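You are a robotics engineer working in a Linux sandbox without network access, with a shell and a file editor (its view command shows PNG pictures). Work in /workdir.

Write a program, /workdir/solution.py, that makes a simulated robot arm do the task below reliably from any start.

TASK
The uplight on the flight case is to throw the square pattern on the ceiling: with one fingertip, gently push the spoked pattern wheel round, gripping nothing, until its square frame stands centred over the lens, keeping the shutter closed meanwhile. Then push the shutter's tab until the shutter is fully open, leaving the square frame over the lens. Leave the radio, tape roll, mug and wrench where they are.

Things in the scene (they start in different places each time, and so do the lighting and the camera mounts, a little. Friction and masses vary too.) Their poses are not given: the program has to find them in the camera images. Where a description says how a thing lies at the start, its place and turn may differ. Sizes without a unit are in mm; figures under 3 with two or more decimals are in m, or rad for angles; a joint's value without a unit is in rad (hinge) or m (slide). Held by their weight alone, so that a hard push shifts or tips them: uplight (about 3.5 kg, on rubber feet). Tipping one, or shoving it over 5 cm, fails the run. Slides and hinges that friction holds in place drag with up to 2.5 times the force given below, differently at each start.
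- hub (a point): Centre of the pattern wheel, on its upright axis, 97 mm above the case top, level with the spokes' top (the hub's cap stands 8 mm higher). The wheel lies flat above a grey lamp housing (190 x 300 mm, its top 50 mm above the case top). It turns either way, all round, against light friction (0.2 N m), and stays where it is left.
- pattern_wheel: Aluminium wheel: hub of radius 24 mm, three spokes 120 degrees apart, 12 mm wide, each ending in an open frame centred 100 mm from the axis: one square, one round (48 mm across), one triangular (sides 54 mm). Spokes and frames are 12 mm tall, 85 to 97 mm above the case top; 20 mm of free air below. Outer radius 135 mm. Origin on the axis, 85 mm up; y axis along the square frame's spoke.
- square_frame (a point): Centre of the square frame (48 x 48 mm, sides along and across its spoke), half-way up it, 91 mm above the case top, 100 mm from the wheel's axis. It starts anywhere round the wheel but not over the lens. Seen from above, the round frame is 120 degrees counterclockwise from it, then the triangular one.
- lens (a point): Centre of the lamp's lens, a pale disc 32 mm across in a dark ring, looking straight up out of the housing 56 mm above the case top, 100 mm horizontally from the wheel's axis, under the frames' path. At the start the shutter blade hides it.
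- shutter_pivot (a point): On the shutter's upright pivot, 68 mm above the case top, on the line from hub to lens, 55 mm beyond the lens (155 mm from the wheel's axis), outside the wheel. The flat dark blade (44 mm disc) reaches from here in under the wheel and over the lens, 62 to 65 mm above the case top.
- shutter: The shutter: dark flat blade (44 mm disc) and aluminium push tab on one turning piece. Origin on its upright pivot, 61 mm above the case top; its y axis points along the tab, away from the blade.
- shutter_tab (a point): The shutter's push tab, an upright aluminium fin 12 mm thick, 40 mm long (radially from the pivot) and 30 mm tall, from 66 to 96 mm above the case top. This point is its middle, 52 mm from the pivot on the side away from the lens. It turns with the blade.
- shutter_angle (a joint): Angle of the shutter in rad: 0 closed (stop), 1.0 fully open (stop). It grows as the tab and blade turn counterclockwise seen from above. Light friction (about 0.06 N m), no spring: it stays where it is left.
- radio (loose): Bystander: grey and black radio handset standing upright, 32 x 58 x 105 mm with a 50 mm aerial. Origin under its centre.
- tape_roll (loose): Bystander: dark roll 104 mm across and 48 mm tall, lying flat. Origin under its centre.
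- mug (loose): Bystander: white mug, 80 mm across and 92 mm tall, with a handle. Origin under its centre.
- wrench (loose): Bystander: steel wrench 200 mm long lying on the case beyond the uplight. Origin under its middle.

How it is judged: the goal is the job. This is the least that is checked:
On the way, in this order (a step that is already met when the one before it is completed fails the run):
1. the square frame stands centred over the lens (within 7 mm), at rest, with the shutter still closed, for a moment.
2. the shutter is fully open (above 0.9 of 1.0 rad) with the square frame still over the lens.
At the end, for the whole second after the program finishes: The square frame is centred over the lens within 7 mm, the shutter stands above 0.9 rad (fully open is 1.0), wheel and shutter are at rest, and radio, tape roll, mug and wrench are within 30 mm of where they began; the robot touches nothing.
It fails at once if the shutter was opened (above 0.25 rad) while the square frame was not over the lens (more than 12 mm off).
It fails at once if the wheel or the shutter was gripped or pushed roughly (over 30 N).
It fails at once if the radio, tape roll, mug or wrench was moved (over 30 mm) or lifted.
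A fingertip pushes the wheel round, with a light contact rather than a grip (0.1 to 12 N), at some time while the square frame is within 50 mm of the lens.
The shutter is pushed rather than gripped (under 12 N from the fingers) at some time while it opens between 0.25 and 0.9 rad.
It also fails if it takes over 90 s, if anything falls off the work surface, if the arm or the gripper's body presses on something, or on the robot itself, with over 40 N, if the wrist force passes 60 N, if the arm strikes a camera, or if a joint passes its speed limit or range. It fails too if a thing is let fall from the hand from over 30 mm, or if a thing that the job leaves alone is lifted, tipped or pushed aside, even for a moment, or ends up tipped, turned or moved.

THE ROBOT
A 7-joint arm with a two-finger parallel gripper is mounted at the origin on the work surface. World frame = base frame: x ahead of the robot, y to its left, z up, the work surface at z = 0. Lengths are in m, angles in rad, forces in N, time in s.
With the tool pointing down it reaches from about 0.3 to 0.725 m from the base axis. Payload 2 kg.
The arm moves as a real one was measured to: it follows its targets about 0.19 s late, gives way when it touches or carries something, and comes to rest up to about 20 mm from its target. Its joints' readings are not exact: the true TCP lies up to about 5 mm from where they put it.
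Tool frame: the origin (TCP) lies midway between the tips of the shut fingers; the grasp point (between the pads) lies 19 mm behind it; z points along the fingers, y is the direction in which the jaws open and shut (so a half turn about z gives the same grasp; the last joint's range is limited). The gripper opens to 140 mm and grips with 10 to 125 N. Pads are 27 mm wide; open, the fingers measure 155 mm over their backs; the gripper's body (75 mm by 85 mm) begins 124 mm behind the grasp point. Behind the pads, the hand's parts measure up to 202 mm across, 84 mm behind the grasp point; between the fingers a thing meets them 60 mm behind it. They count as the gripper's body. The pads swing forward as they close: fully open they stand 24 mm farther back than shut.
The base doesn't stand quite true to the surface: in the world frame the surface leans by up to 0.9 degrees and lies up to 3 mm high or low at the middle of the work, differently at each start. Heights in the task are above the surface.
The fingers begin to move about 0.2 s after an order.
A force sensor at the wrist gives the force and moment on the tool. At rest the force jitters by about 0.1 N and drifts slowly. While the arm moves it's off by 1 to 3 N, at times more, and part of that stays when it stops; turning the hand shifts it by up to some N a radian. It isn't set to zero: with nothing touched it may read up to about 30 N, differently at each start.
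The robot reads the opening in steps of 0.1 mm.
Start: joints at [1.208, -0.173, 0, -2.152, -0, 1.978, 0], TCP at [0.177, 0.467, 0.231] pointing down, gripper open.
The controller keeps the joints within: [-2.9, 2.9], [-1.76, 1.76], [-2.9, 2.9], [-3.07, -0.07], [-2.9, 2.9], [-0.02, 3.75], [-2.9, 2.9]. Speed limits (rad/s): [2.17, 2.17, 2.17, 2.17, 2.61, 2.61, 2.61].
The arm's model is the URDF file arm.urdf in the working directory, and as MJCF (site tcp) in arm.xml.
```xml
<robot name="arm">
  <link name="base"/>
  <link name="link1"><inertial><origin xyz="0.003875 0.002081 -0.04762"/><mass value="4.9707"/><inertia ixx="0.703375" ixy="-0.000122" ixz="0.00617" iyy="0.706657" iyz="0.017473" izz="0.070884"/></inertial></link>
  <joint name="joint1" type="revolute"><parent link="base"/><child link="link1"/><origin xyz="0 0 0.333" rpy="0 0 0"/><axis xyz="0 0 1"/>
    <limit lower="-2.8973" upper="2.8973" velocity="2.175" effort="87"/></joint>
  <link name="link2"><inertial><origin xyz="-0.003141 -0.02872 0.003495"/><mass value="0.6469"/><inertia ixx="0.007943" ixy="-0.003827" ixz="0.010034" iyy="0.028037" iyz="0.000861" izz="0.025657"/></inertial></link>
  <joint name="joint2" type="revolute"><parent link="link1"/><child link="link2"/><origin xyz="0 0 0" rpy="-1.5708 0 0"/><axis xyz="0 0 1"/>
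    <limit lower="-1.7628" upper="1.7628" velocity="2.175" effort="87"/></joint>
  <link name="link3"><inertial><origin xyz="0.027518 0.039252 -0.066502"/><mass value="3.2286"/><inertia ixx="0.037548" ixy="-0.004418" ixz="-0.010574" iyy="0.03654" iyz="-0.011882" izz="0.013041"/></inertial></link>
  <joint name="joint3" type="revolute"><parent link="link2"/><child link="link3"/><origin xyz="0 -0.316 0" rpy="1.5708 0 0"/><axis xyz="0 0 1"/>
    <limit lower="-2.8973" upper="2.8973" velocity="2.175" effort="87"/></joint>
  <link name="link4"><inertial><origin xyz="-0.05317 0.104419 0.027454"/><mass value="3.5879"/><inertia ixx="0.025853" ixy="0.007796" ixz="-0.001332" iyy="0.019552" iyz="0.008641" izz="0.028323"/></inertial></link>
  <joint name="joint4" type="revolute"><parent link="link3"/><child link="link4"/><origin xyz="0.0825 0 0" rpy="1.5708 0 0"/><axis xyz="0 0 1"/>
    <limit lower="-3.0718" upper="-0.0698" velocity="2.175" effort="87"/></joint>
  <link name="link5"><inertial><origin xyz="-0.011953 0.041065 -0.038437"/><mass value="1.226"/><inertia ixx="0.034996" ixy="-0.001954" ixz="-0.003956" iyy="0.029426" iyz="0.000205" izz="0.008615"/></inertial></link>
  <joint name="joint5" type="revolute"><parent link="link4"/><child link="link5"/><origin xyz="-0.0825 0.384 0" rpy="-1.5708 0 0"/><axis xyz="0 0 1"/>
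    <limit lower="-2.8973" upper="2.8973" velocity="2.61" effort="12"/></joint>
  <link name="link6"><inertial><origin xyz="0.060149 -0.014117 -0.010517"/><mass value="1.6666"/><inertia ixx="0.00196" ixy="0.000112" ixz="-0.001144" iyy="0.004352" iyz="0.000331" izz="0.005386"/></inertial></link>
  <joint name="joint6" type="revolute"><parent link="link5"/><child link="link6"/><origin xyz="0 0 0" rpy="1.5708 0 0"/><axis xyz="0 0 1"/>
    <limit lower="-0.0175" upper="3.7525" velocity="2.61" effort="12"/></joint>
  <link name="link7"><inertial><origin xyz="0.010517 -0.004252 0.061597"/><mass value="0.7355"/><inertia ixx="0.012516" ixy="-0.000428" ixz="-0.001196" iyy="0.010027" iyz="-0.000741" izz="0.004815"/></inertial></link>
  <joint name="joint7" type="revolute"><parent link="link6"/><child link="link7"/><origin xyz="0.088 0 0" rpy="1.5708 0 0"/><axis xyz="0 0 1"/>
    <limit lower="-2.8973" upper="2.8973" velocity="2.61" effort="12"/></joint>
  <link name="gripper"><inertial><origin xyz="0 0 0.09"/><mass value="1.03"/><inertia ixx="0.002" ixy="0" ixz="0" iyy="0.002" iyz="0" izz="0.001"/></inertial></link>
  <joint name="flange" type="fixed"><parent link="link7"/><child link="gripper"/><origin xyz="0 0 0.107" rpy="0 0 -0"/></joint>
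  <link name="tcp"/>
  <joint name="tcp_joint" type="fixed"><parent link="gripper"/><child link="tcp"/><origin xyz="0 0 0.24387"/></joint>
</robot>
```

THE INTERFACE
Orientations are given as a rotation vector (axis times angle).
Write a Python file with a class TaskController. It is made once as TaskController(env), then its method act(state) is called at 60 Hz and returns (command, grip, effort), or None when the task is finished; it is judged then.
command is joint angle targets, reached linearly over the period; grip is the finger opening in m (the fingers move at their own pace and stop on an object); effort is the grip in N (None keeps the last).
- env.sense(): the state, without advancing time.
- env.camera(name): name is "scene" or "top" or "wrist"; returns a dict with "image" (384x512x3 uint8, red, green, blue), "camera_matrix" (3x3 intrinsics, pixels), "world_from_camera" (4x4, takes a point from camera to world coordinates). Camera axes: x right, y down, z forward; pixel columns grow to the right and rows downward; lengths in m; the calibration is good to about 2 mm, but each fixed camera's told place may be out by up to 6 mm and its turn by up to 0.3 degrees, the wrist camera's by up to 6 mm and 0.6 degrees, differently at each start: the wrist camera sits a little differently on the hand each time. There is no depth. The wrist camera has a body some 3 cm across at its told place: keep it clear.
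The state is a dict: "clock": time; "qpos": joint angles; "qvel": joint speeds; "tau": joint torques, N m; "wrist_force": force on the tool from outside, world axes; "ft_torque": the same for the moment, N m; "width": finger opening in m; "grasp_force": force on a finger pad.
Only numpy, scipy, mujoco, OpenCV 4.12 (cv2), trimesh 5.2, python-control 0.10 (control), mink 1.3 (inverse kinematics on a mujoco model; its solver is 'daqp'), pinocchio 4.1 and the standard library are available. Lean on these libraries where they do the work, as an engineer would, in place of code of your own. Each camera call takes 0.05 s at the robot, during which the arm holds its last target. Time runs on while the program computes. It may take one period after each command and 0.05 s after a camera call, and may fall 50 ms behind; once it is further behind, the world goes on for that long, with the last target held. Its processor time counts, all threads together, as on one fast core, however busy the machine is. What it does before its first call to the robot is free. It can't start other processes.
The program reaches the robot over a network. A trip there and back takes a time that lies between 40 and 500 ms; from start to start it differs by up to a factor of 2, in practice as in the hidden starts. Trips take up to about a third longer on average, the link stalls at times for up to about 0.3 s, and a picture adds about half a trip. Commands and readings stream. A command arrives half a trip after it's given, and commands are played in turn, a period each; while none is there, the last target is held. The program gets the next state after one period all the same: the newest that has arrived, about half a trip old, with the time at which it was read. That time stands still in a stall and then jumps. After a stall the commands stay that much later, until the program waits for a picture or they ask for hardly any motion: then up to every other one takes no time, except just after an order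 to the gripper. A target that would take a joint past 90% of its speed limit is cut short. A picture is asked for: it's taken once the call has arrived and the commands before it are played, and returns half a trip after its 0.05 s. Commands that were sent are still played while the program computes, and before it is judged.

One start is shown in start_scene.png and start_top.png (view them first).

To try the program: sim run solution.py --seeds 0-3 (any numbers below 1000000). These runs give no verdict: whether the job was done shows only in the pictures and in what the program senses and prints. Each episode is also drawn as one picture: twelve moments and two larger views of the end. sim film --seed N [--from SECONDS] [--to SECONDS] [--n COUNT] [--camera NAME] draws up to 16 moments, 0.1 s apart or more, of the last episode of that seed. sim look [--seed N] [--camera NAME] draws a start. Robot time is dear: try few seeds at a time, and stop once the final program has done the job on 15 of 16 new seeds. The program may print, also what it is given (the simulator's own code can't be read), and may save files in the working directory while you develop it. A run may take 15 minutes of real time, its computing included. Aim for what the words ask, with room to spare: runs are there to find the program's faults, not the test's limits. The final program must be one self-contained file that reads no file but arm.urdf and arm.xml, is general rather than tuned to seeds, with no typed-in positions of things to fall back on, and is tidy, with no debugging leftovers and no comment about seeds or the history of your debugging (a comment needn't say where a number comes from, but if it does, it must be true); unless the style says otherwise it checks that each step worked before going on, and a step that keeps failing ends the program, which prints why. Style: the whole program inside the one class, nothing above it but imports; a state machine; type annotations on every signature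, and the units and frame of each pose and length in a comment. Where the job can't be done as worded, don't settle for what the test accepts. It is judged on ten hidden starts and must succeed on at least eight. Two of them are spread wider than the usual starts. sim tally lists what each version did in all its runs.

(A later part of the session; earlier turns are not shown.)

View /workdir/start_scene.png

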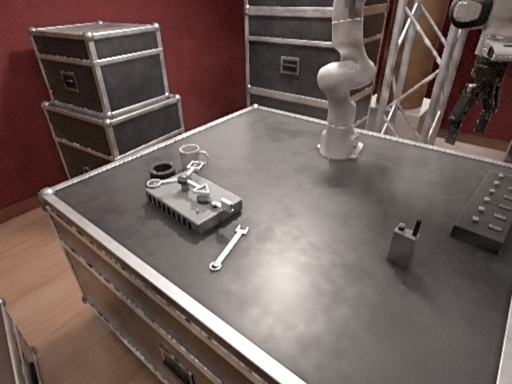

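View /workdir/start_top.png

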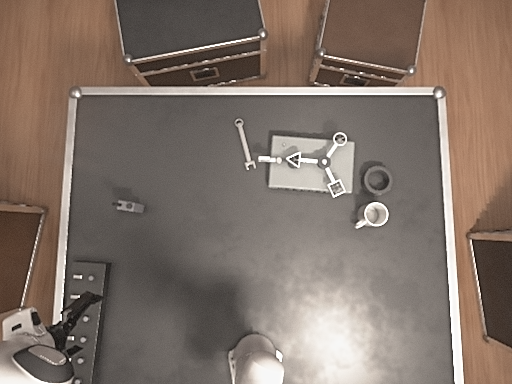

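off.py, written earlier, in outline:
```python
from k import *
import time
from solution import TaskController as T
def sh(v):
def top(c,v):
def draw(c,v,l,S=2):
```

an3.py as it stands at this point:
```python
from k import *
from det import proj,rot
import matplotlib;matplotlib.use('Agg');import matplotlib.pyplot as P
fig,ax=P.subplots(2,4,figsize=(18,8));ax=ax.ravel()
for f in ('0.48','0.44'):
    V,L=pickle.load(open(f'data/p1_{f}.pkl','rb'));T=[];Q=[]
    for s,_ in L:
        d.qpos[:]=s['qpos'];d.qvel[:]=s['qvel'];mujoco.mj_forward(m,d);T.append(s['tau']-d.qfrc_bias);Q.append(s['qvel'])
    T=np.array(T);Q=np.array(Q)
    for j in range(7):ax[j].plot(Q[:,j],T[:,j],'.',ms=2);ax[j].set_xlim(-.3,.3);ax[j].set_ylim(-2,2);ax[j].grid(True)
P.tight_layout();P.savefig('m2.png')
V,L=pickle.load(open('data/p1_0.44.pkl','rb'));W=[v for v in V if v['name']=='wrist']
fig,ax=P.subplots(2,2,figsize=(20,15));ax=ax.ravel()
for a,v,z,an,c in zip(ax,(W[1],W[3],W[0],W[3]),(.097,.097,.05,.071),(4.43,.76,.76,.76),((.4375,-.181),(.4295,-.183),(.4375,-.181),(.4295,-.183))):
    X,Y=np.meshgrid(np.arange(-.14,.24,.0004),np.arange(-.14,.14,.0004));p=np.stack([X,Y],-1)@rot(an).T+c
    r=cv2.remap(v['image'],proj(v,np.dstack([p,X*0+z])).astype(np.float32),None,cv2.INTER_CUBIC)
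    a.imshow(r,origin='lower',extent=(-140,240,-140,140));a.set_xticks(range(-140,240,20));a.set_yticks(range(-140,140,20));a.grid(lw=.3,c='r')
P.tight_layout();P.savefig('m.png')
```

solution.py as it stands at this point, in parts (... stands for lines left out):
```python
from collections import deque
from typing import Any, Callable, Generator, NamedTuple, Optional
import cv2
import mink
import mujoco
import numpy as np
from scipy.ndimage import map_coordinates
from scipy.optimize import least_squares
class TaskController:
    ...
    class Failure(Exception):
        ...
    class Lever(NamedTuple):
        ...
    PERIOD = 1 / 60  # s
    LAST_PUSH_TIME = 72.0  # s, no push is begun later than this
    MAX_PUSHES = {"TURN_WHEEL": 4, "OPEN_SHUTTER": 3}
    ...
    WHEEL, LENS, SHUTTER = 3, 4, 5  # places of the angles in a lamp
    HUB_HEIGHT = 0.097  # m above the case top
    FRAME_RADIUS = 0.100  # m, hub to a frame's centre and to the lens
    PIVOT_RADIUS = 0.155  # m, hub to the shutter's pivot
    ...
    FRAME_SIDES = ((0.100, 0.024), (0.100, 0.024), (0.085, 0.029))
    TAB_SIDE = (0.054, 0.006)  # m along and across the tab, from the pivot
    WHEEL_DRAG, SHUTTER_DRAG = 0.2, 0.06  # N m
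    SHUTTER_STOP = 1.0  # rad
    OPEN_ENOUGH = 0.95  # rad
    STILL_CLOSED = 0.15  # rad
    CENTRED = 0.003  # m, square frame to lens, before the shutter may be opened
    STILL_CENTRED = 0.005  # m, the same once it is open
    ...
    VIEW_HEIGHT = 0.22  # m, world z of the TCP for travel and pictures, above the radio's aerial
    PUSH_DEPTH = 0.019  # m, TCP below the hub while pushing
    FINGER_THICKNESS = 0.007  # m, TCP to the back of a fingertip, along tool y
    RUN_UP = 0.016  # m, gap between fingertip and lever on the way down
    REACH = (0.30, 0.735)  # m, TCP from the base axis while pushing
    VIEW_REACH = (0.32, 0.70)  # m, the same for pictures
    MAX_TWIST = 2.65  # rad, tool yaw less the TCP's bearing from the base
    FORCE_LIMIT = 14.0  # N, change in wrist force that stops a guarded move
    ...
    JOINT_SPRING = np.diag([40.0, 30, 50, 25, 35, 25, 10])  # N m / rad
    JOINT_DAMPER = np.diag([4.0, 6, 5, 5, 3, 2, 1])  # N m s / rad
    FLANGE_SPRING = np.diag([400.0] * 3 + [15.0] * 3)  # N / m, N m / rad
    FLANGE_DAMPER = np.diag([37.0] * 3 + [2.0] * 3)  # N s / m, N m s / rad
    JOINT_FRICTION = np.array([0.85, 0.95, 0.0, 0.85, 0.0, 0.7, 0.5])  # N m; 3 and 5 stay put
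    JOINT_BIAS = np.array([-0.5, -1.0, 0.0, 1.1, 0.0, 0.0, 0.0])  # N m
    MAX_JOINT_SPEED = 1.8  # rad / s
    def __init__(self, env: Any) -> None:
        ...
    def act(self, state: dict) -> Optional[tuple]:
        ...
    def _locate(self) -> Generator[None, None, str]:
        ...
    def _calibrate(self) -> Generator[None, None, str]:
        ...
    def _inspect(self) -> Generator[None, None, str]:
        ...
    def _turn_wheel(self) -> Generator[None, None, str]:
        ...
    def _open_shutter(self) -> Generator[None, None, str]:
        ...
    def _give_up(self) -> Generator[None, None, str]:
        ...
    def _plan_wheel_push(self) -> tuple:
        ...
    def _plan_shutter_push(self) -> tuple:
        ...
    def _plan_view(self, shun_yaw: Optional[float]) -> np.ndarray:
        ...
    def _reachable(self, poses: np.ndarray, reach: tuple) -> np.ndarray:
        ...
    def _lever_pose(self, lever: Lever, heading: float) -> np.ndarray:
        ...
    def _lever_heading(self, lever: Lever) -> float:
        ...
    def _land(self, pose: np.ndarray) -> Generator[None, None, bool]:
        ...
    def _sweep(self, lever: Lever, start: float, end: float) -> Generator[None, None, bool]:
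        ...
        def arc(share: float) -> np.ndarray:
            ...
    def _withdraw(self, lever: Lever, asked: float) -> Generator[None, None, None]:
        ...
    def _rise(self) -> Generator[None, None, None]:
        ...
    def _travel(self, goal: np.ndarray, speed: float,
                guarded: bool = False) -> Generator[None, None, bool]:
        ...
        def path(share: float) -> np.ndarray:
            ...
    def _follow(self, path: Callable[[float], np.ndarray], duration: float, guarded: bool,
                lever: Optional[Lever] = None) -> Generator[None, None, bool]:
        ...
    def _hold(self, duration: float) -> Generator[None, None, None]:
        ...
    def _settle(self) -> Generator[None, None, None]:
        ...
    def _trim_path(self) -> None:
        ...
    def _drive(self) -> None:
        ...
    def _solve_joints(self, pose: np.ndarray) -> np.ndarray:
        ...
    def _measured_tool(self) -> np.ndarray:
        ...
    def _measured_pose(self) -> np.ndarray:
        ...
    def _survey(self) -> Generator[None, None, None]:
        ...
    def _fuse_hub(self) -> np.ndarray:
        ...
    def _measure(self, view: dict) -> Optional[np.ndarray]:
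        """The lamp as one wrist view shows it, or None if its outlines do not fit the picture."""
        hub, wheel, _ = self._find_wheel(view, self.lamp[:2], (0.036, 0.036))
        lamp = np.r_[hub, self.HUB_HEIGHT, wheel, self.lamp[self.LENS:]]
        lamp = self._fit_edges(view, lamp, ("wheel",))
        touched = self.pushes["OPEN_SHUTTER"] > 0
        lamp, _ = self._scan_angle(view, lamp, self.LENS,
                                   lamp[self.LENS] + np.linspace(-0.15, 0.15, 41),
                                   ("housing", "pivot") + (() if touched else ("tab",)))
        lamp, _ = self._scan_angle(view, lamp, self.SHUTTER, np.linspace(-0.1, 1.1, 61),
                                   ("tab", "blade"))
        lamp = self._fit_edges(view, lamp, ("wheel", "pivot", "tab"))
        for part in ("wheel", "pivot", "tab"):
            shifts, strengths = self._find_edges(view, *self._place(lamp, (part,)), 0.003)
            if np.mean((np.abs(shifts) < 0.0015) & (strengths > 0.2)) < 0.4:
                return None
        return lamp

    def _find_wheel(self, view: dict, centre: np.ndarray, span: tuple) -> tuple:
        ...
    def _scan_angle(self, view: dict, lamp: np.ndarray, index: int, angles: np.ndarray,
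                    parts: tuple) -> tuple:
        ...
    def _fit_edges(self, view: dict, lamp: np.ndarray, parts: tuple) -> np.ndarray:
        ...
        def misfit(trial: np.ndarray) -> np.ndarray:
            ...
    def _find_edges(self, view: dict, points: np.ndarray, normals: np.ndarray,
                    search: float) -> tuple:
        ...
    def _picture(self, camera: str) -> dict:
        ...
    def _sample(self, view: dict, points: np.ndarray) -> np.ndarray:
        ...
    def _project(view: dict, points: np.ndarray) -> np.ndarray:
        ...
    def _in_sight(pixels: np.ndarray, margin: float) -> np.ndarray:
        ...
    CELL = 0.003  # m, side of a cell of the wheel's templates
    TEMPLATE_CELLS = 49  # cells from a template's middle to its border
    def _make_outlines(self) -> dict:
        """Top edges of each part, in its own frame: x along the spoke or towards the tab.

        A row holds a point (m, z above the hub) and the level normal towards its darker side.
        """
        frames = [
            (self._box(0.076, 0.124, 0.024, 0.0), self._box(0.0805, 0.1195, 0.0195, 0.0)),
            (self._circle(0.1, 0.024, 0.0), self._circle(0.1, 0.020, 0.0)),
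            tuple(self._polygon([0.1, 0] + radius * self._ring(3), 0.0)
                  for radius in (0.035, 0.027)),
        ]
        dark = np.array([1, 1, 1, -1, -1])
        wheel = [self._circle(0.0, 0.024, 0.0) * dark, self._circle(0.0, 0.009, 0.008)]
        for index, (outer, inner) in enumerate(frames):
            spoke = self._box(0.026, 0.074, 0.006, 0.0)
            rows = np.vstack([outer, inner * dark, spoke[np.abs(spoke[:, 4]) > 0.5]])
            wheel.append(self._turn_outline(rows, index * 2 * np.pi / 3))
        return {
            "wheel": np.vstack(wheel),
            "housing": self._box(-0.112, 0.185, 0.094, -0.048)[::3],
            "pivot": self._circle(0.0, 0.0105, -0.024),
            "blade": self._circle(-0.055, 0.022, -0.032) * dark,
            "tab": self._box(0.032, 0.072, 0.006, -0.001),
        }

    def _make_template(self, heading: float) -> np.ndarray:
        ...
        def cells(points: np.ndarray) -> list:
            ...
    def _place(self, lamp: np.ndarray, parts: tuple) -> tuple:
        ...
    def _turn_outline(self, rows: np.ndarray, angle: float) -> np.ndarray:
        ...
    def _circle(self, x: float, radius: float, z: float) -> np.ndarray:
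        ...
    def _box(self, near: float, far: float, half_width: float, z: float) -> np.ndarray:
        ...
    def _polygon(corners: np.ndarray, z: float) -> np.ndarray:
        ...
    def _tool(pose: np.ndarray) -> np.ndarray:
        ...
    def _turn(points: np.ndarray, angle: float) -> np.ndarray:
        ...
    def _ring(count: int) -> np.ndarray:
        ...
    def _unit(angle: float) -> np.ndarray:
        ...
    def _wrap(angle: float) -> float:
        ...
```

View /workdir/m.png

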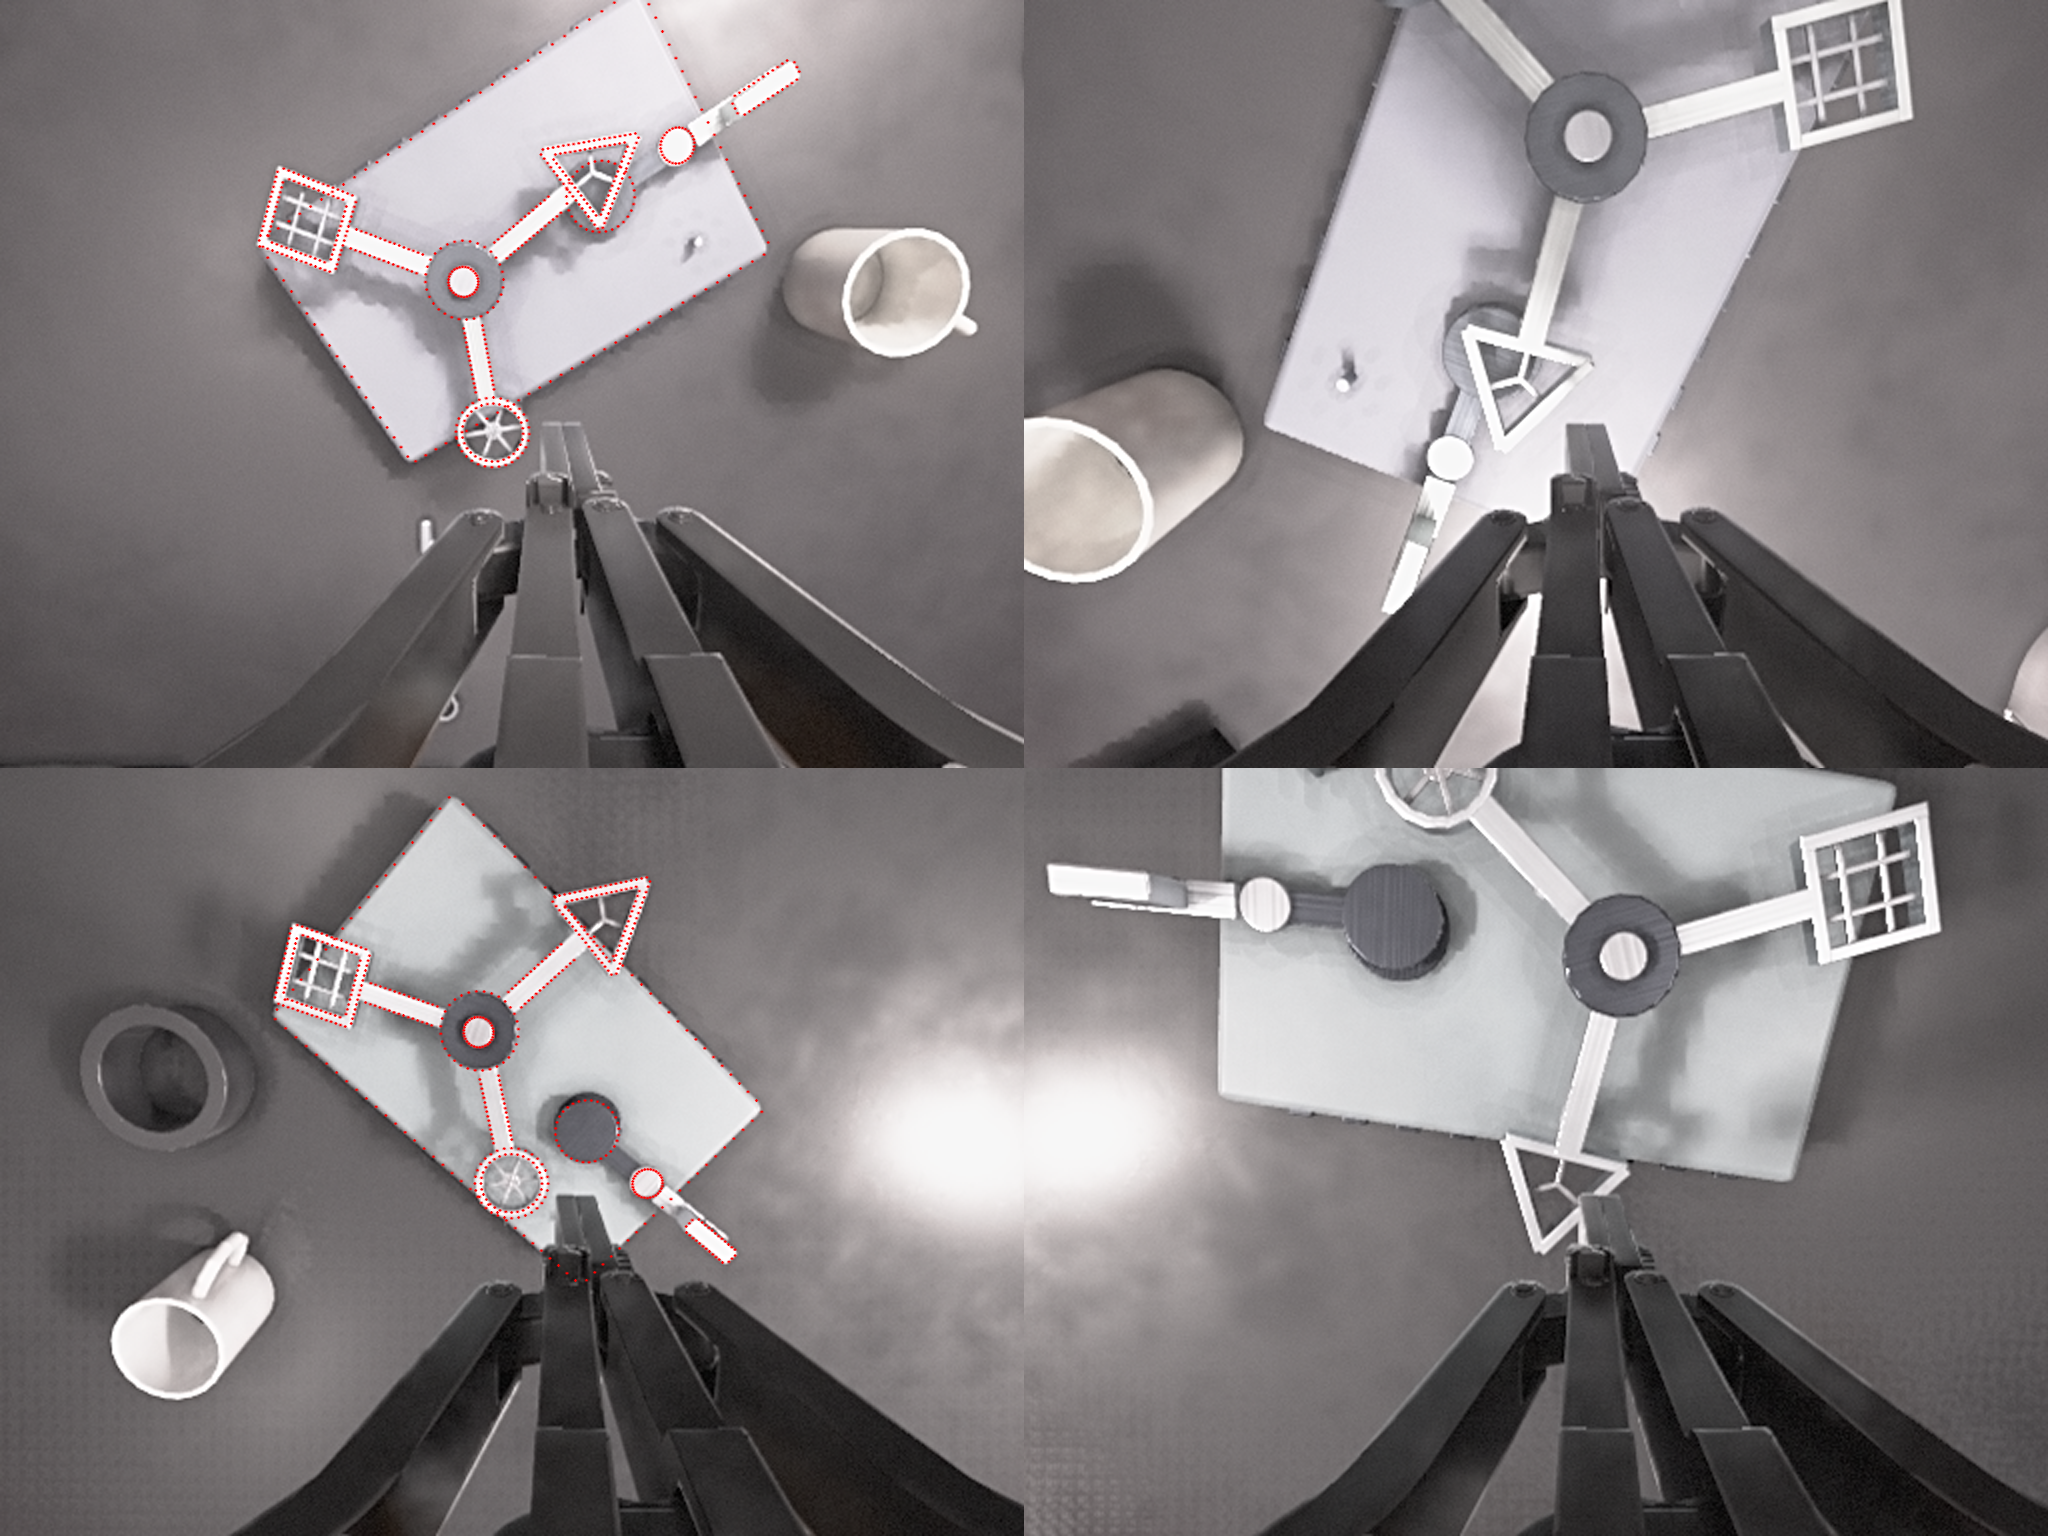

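```bash
cd /workdir; python3 - <<'E'
s=open('/workdir/solution.py').read()
s=s.replace('''        touched = self.pushes["OPEN_SHUTTER"] > 0
''','').replace('''("housing", "pivot") + (() if touched else ("tab",)))''','''("housing", "pivot"))''')
open('/workdir/solution.py','w').write(s)
E
cat > o2.py <<'E'
from off import *
c=T(None)
for f in ('0.48','0.44'):
    V,L=pickle.load(open(f'data/p1_{f}.pkl','rb'));c.lamp=top(c,V[0])[0]
    for v in V:
        if v['name']=='wrist':
            sh(v);hub,w,_=c._find_wheel(v,c.lamp[:2],(.036,.036));l=c._fit_edges(v,np.r_[hub,.097,w,c.lamp[4:]],('wheel',));B=[]
            for z in np.arange(-.036,-.016,.001):
              for r in (.0095,.01,.0105,.011,.0115):
                c.outlines['pivot']=c._circle(0,r,z)
                for a in np.arange(-.04,.04,.003):
                    p,n=c._place(l+[0,0,0,0,a,0],('pivot',));B.append((np.tanh((c._sample(v,p-.0007*n)-c._sample(v,p+.0007*n))/.3).mean(),z,r,l[4]+a))
            print(l,np.array(max(B)))
rng=np.random.default_rng(0);N=[]
for i in range(300):
    r=rng.uniform(.38,.76);a=rng.uniform(-.6,.6);c.lamp=np.r_[r*c._unit(a),.097,rng.uniform(0,6.28),1.57+rng.uniform(-1.1,1.1),0];n=0;tot=0
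    while abs(c._wrap(c.lamp[3]-c.lamp[4]))>.01 and n<6:
        lv,s,g=c._plan_wheel_push();c.lamp[3]+=g-s;n+=1;tot+=abs(g-s)
    N.append((r,n,tot))
N=np.array(N);print(np.bincount(N[:,1].astype(int)),N[N[:,1]>1],N[:,2].max())
E
python3 o2.py
```

```text
[0.4948 0.123  0.101  4.3736 2.1468 0.    ] [ 0.6754 -0.034   0.0115  2.1368]
[0.4936 0.1244 0.101  4.3752 2.1468 0.    ] [ 0.7585 -0.034   0.011   2.1428]
[0.4937 0.1314 0.0984 4.3755 2.1468 0.    ] [ 0.7558 -0.028   0.011   2.1398]
[0.4899 0.1332 0.1018 4.3735 2.1468 0.    ] [ 0.8021 -0.031   0.0115  2.1428]
[ 0.4388 -0.1817  0.0954  4.3796  0.8378  0.    ] [ 0.7369 -0.029   0.011   0.8158]
[ 0.4386 -0.1804  0.0944  4.3807  0.8378  0.    ] [ 0.8312 -0.028   0.011   0.8188]
[ 0.4316 -0.178   0.0937  4.3821  0.8378  0.    ] [ 0.8141 -0.027   0.011   0.8188]
[ 0.4284 -0.183   0.0967  4.38    0.8378  0.    ] [ 0.9355 -0.032   0.011   0.8188]
[  1 276  23] [[0.7058 2.     2.5574]
 [0.6533 2.     3.1213]
 [0.7331 2.     1.6164]
 [0.7386 2.     1.4532]
 [0.7119 2.     2.7069]
 [0.7102 2.     2.2887]
 [0.7577 2.     1.6494]
 [0.7135 2.     2.2427]
 [0.6931 2.     3.1639]
 [0.7526 2.     2.4193]
 [0.7211 2.     2.1889]
 [0.7077 2.     2.5087]
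 [0.7203 2.     3.0783]
 [0.6925 2.     2.9214]
 [0.7488 2.     2.8925]
 [0.6981 2.     3.1194]
 [0.7254 2.     2.7117]
 [0.7198 2.     2.0516]
 [0.7376 2.     1.7059]
 [0.6704 2.     2.6097]
 [0.662  2.     2.8477]
 [0.7135 2.     1.3466]
 [0.753  2.     2.0752]] 3.3444509331164793
```

```bash
cd /workdir; sed -i 's/self._circle(0.0, 0.0105, -0.024)/self._circle(0.0, 0.011, -0.029)/' solution.py
cat > tail.py <<'E'

import pickle
np.set_printoptions(precision=4,suppress=True,linewidth=160)
Base=TaskController
class TaskController(Base):
    def __init__(s,env): super().__init__(env);s.L=[];s.V=[]
    def _picture(s,c):
        v=super()._picture(c);s.V.append((c,s.state,{k:v[k] for k in v if k!='shade'},s.env.sense(),s.lamp.copy()));return v
    def _measure(s,v):
        l=super()._measure(v);print('  meas',l);s.V[-1]+=(l,);return l
    def _settle(s):
        yield from super()._settle()
        e=s._measured_pose()-s.pose;e[3]=s._wrap(e[3]);print('  ',round(s.sensed['clock'],1),s.state,s.pose,'err',(e*1e3).round(1),'trim',(s.trim*1e3).round(1),'F',s.sensed['wrist_force'].round(1))
    def _sweep(s,lv,a,b):
        r=yield from super()._sweep(lv,a,b);print('     sweep %.3f %.3f reached %.3f'%(a,b,b+s._wrap(s._lever_heading(lv)-b)));return r
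    def act(s,st):
        r=super().act(st);s.L.append((st,s.pose.copy(),s.command.copy(),s.state))
        if r is None:
            n=f'data/r_{s.V[2][4][0]:.3f}_{s.V[2][4][1]:.3f}.pkl';print(n,s.lamp,s.shortfall);pickle.dump((s.V,s.L),open(n,'wb'))
        return r
E
cat solution.py tail.py > dbg.py; sim run dbg.py --seeds 1
```

```text
seed 1: ran (38.95 s, 0.95 s of it while the program computed)
  peaks (forces smoothed over 0.04 s; joint_speed as a share of its limit): {'wrist_N': 11.84, 'joint_speed': 0.61}
  printed:
       3.0 CALIBRATE [0.5207 0.2258 0.22   0.3775] err [ 1.6 -0.4 -0.4  6.2] trim [-0.5  0.   0.6] F [-0.6 -3.7 -2.1]
      meas [0.4954 0.125  0.0999 4.3731 2.14   0.0499]
       6.2 INSPECT [0.4086 0.0812 0.22   2.7426] err [-1.7 -0.8 -0.1 -0.5] trim [-0.9 -0.1  0.7] F [ 0.9 -2.5 -1.7]
      meas [0.4898 0.13   0.099  4.3719 2.1423 0.0276]
    6.2 s: square frame 223.0 mm from the lens, shutter at 0.03 rad
       10.4 TURN_WHEEL [0.5041 0.0224 0.0792 1.3903] err [ 0.3  0.2  0.2 -5.6] trim [0.1 0.6 0.8] F [ 0.7 -3.8 -1.8]
       17.2 TURN_WHEEL [ 0.4087  0.1904  0.0792 -0.9593] err [-0.3  2.   0.3  3.1] trim [6.3 1.1 3.7] F [-4.8 -2.6 -2.7]
         sweep -1.751 -4.101 reached -4.109
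       18.3 TURN_WHEEL [ 0.4105  0.1926  0.0792 -0.9861] err [0.3 1.6 0.4 2.9] trim [6.6 0.6 3.5] F [-5.6 -2.1 -2.1]
         sweep -4.101 -4.128 reached -4.139
       22.0 INSPECT [0.5328 0.2123 0.22   0.3478] err [2.5 0.9 0.3 2.7] trim [1.1 1.1 1. ] F [-0.3 -3.8 -1.8]
      meas [0.4953 0.1247 0.0986 2.1319 2.1395 0.0491]
    22.0 s: square frame 0.8 mm from the lens, shutter at 0.05 rad
       27.0 OPEN_SHUTTER [ 0.4033  0.3123  0.0791 -1.2493] err [ 0.7 -0.5  0.5 -2.3] trim [-1.4  1.4  1.1] F [-0.6 -2.7 -1.6]
       31.1 OPEN_SHUTTER [ 0.3541  0.27    0.0791 -0.0021] err [ 1.1  3.5 -0.1  0.3] trim [-0.9  0.6  2.4] F [ 0.6 -0.5 -4.3]
         sweep 1.892 3.139 reached 3.073
       32.4 OPEN_SHUTTER [0.3529 0.2637 0.0791 0.114 ] err [ 1.4 10.8  0.1  0.1] trim [-1.   0.1  2.4] F [-0.3  3.8 -5.5]
         sweep 3.139 3.256 reached 3.058
       33.7 OPEN_SHUTTER [0.3525 0.2564 0.0791 0.2458] err [ 0.  17.   0.3  0.9] trim [-1.1 -2.7  2.3] F [-1.6  5.1 -5.3]
         sweep 3.256 3.387 reached 3.079
       37.4 INSPECT [0.5328 0.2123 0.22   0.3478] err [-0.2  0.1  0.2  1.3] trim [-0.7 -3.   0.8] F [-0.1 -3.8 -1.5]
      meas [0.4956 0.1234 0.0986 2.1395 2.1487 0.9827]
    37.4 s: square frame 0.9 mm from the lens, shutter at 0.98 rad
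    data/r_0.481_0.138.pkl [0.4915 0.1261 0.098  2.1395 2.1487 0.9827] {1.0: 0.0, -1.0: np.float64(-0.012593298905141381)}
seed 1 drawn, picture: /workdir/pics/film_5_1.png
1 run
```

View /workdir/pics/film_5_1.png

```bash
cd /workdir; cat > pl.py <<'E'
from off import *
import sys,matplotlib;matplotlib.use('Agg');import matplotlib.pyplot as P
c=T(None);V,L=pickle.load(open(sys.argv[1],'rb'))
t=np.array([l[0]['clock'] for l in L]);p=np.array([fk(l[0]['qpos'])[:3,3] for l in L]);F=np.array([l[0]['wrist_force'] for l in L])
fig,ax=P.subplots(3,1,figsize=(14,8),sharex=True);ax[0].plot(t,F-F[0]);ax[1].plot(t,p[:,2]);ax[1].set_ylim(.065,.1);ax[2].plot(t,np.linalg.norm(p[:,:2]-V[-1][4][:2],axis=1));ax[2].set_ylim(.08,.125)
[a.grid() for a in ax];P.tight_layout();P.savefig('m2.png')
R=[draw(c,v[2],v[5] if len(v)>5 else None,1) for v in V[2:]];R+=[R[0]*0]*(-len(R)%4)
cv2.imwrite('m.png',np.vstack([np.hstack(R[i:i+4]) for i in range(0,len(R),4)]))
E
python3 pl.py data/r_0.481_0.138.pkl
```

View /workdir/m.png

View /workdir/m2.png

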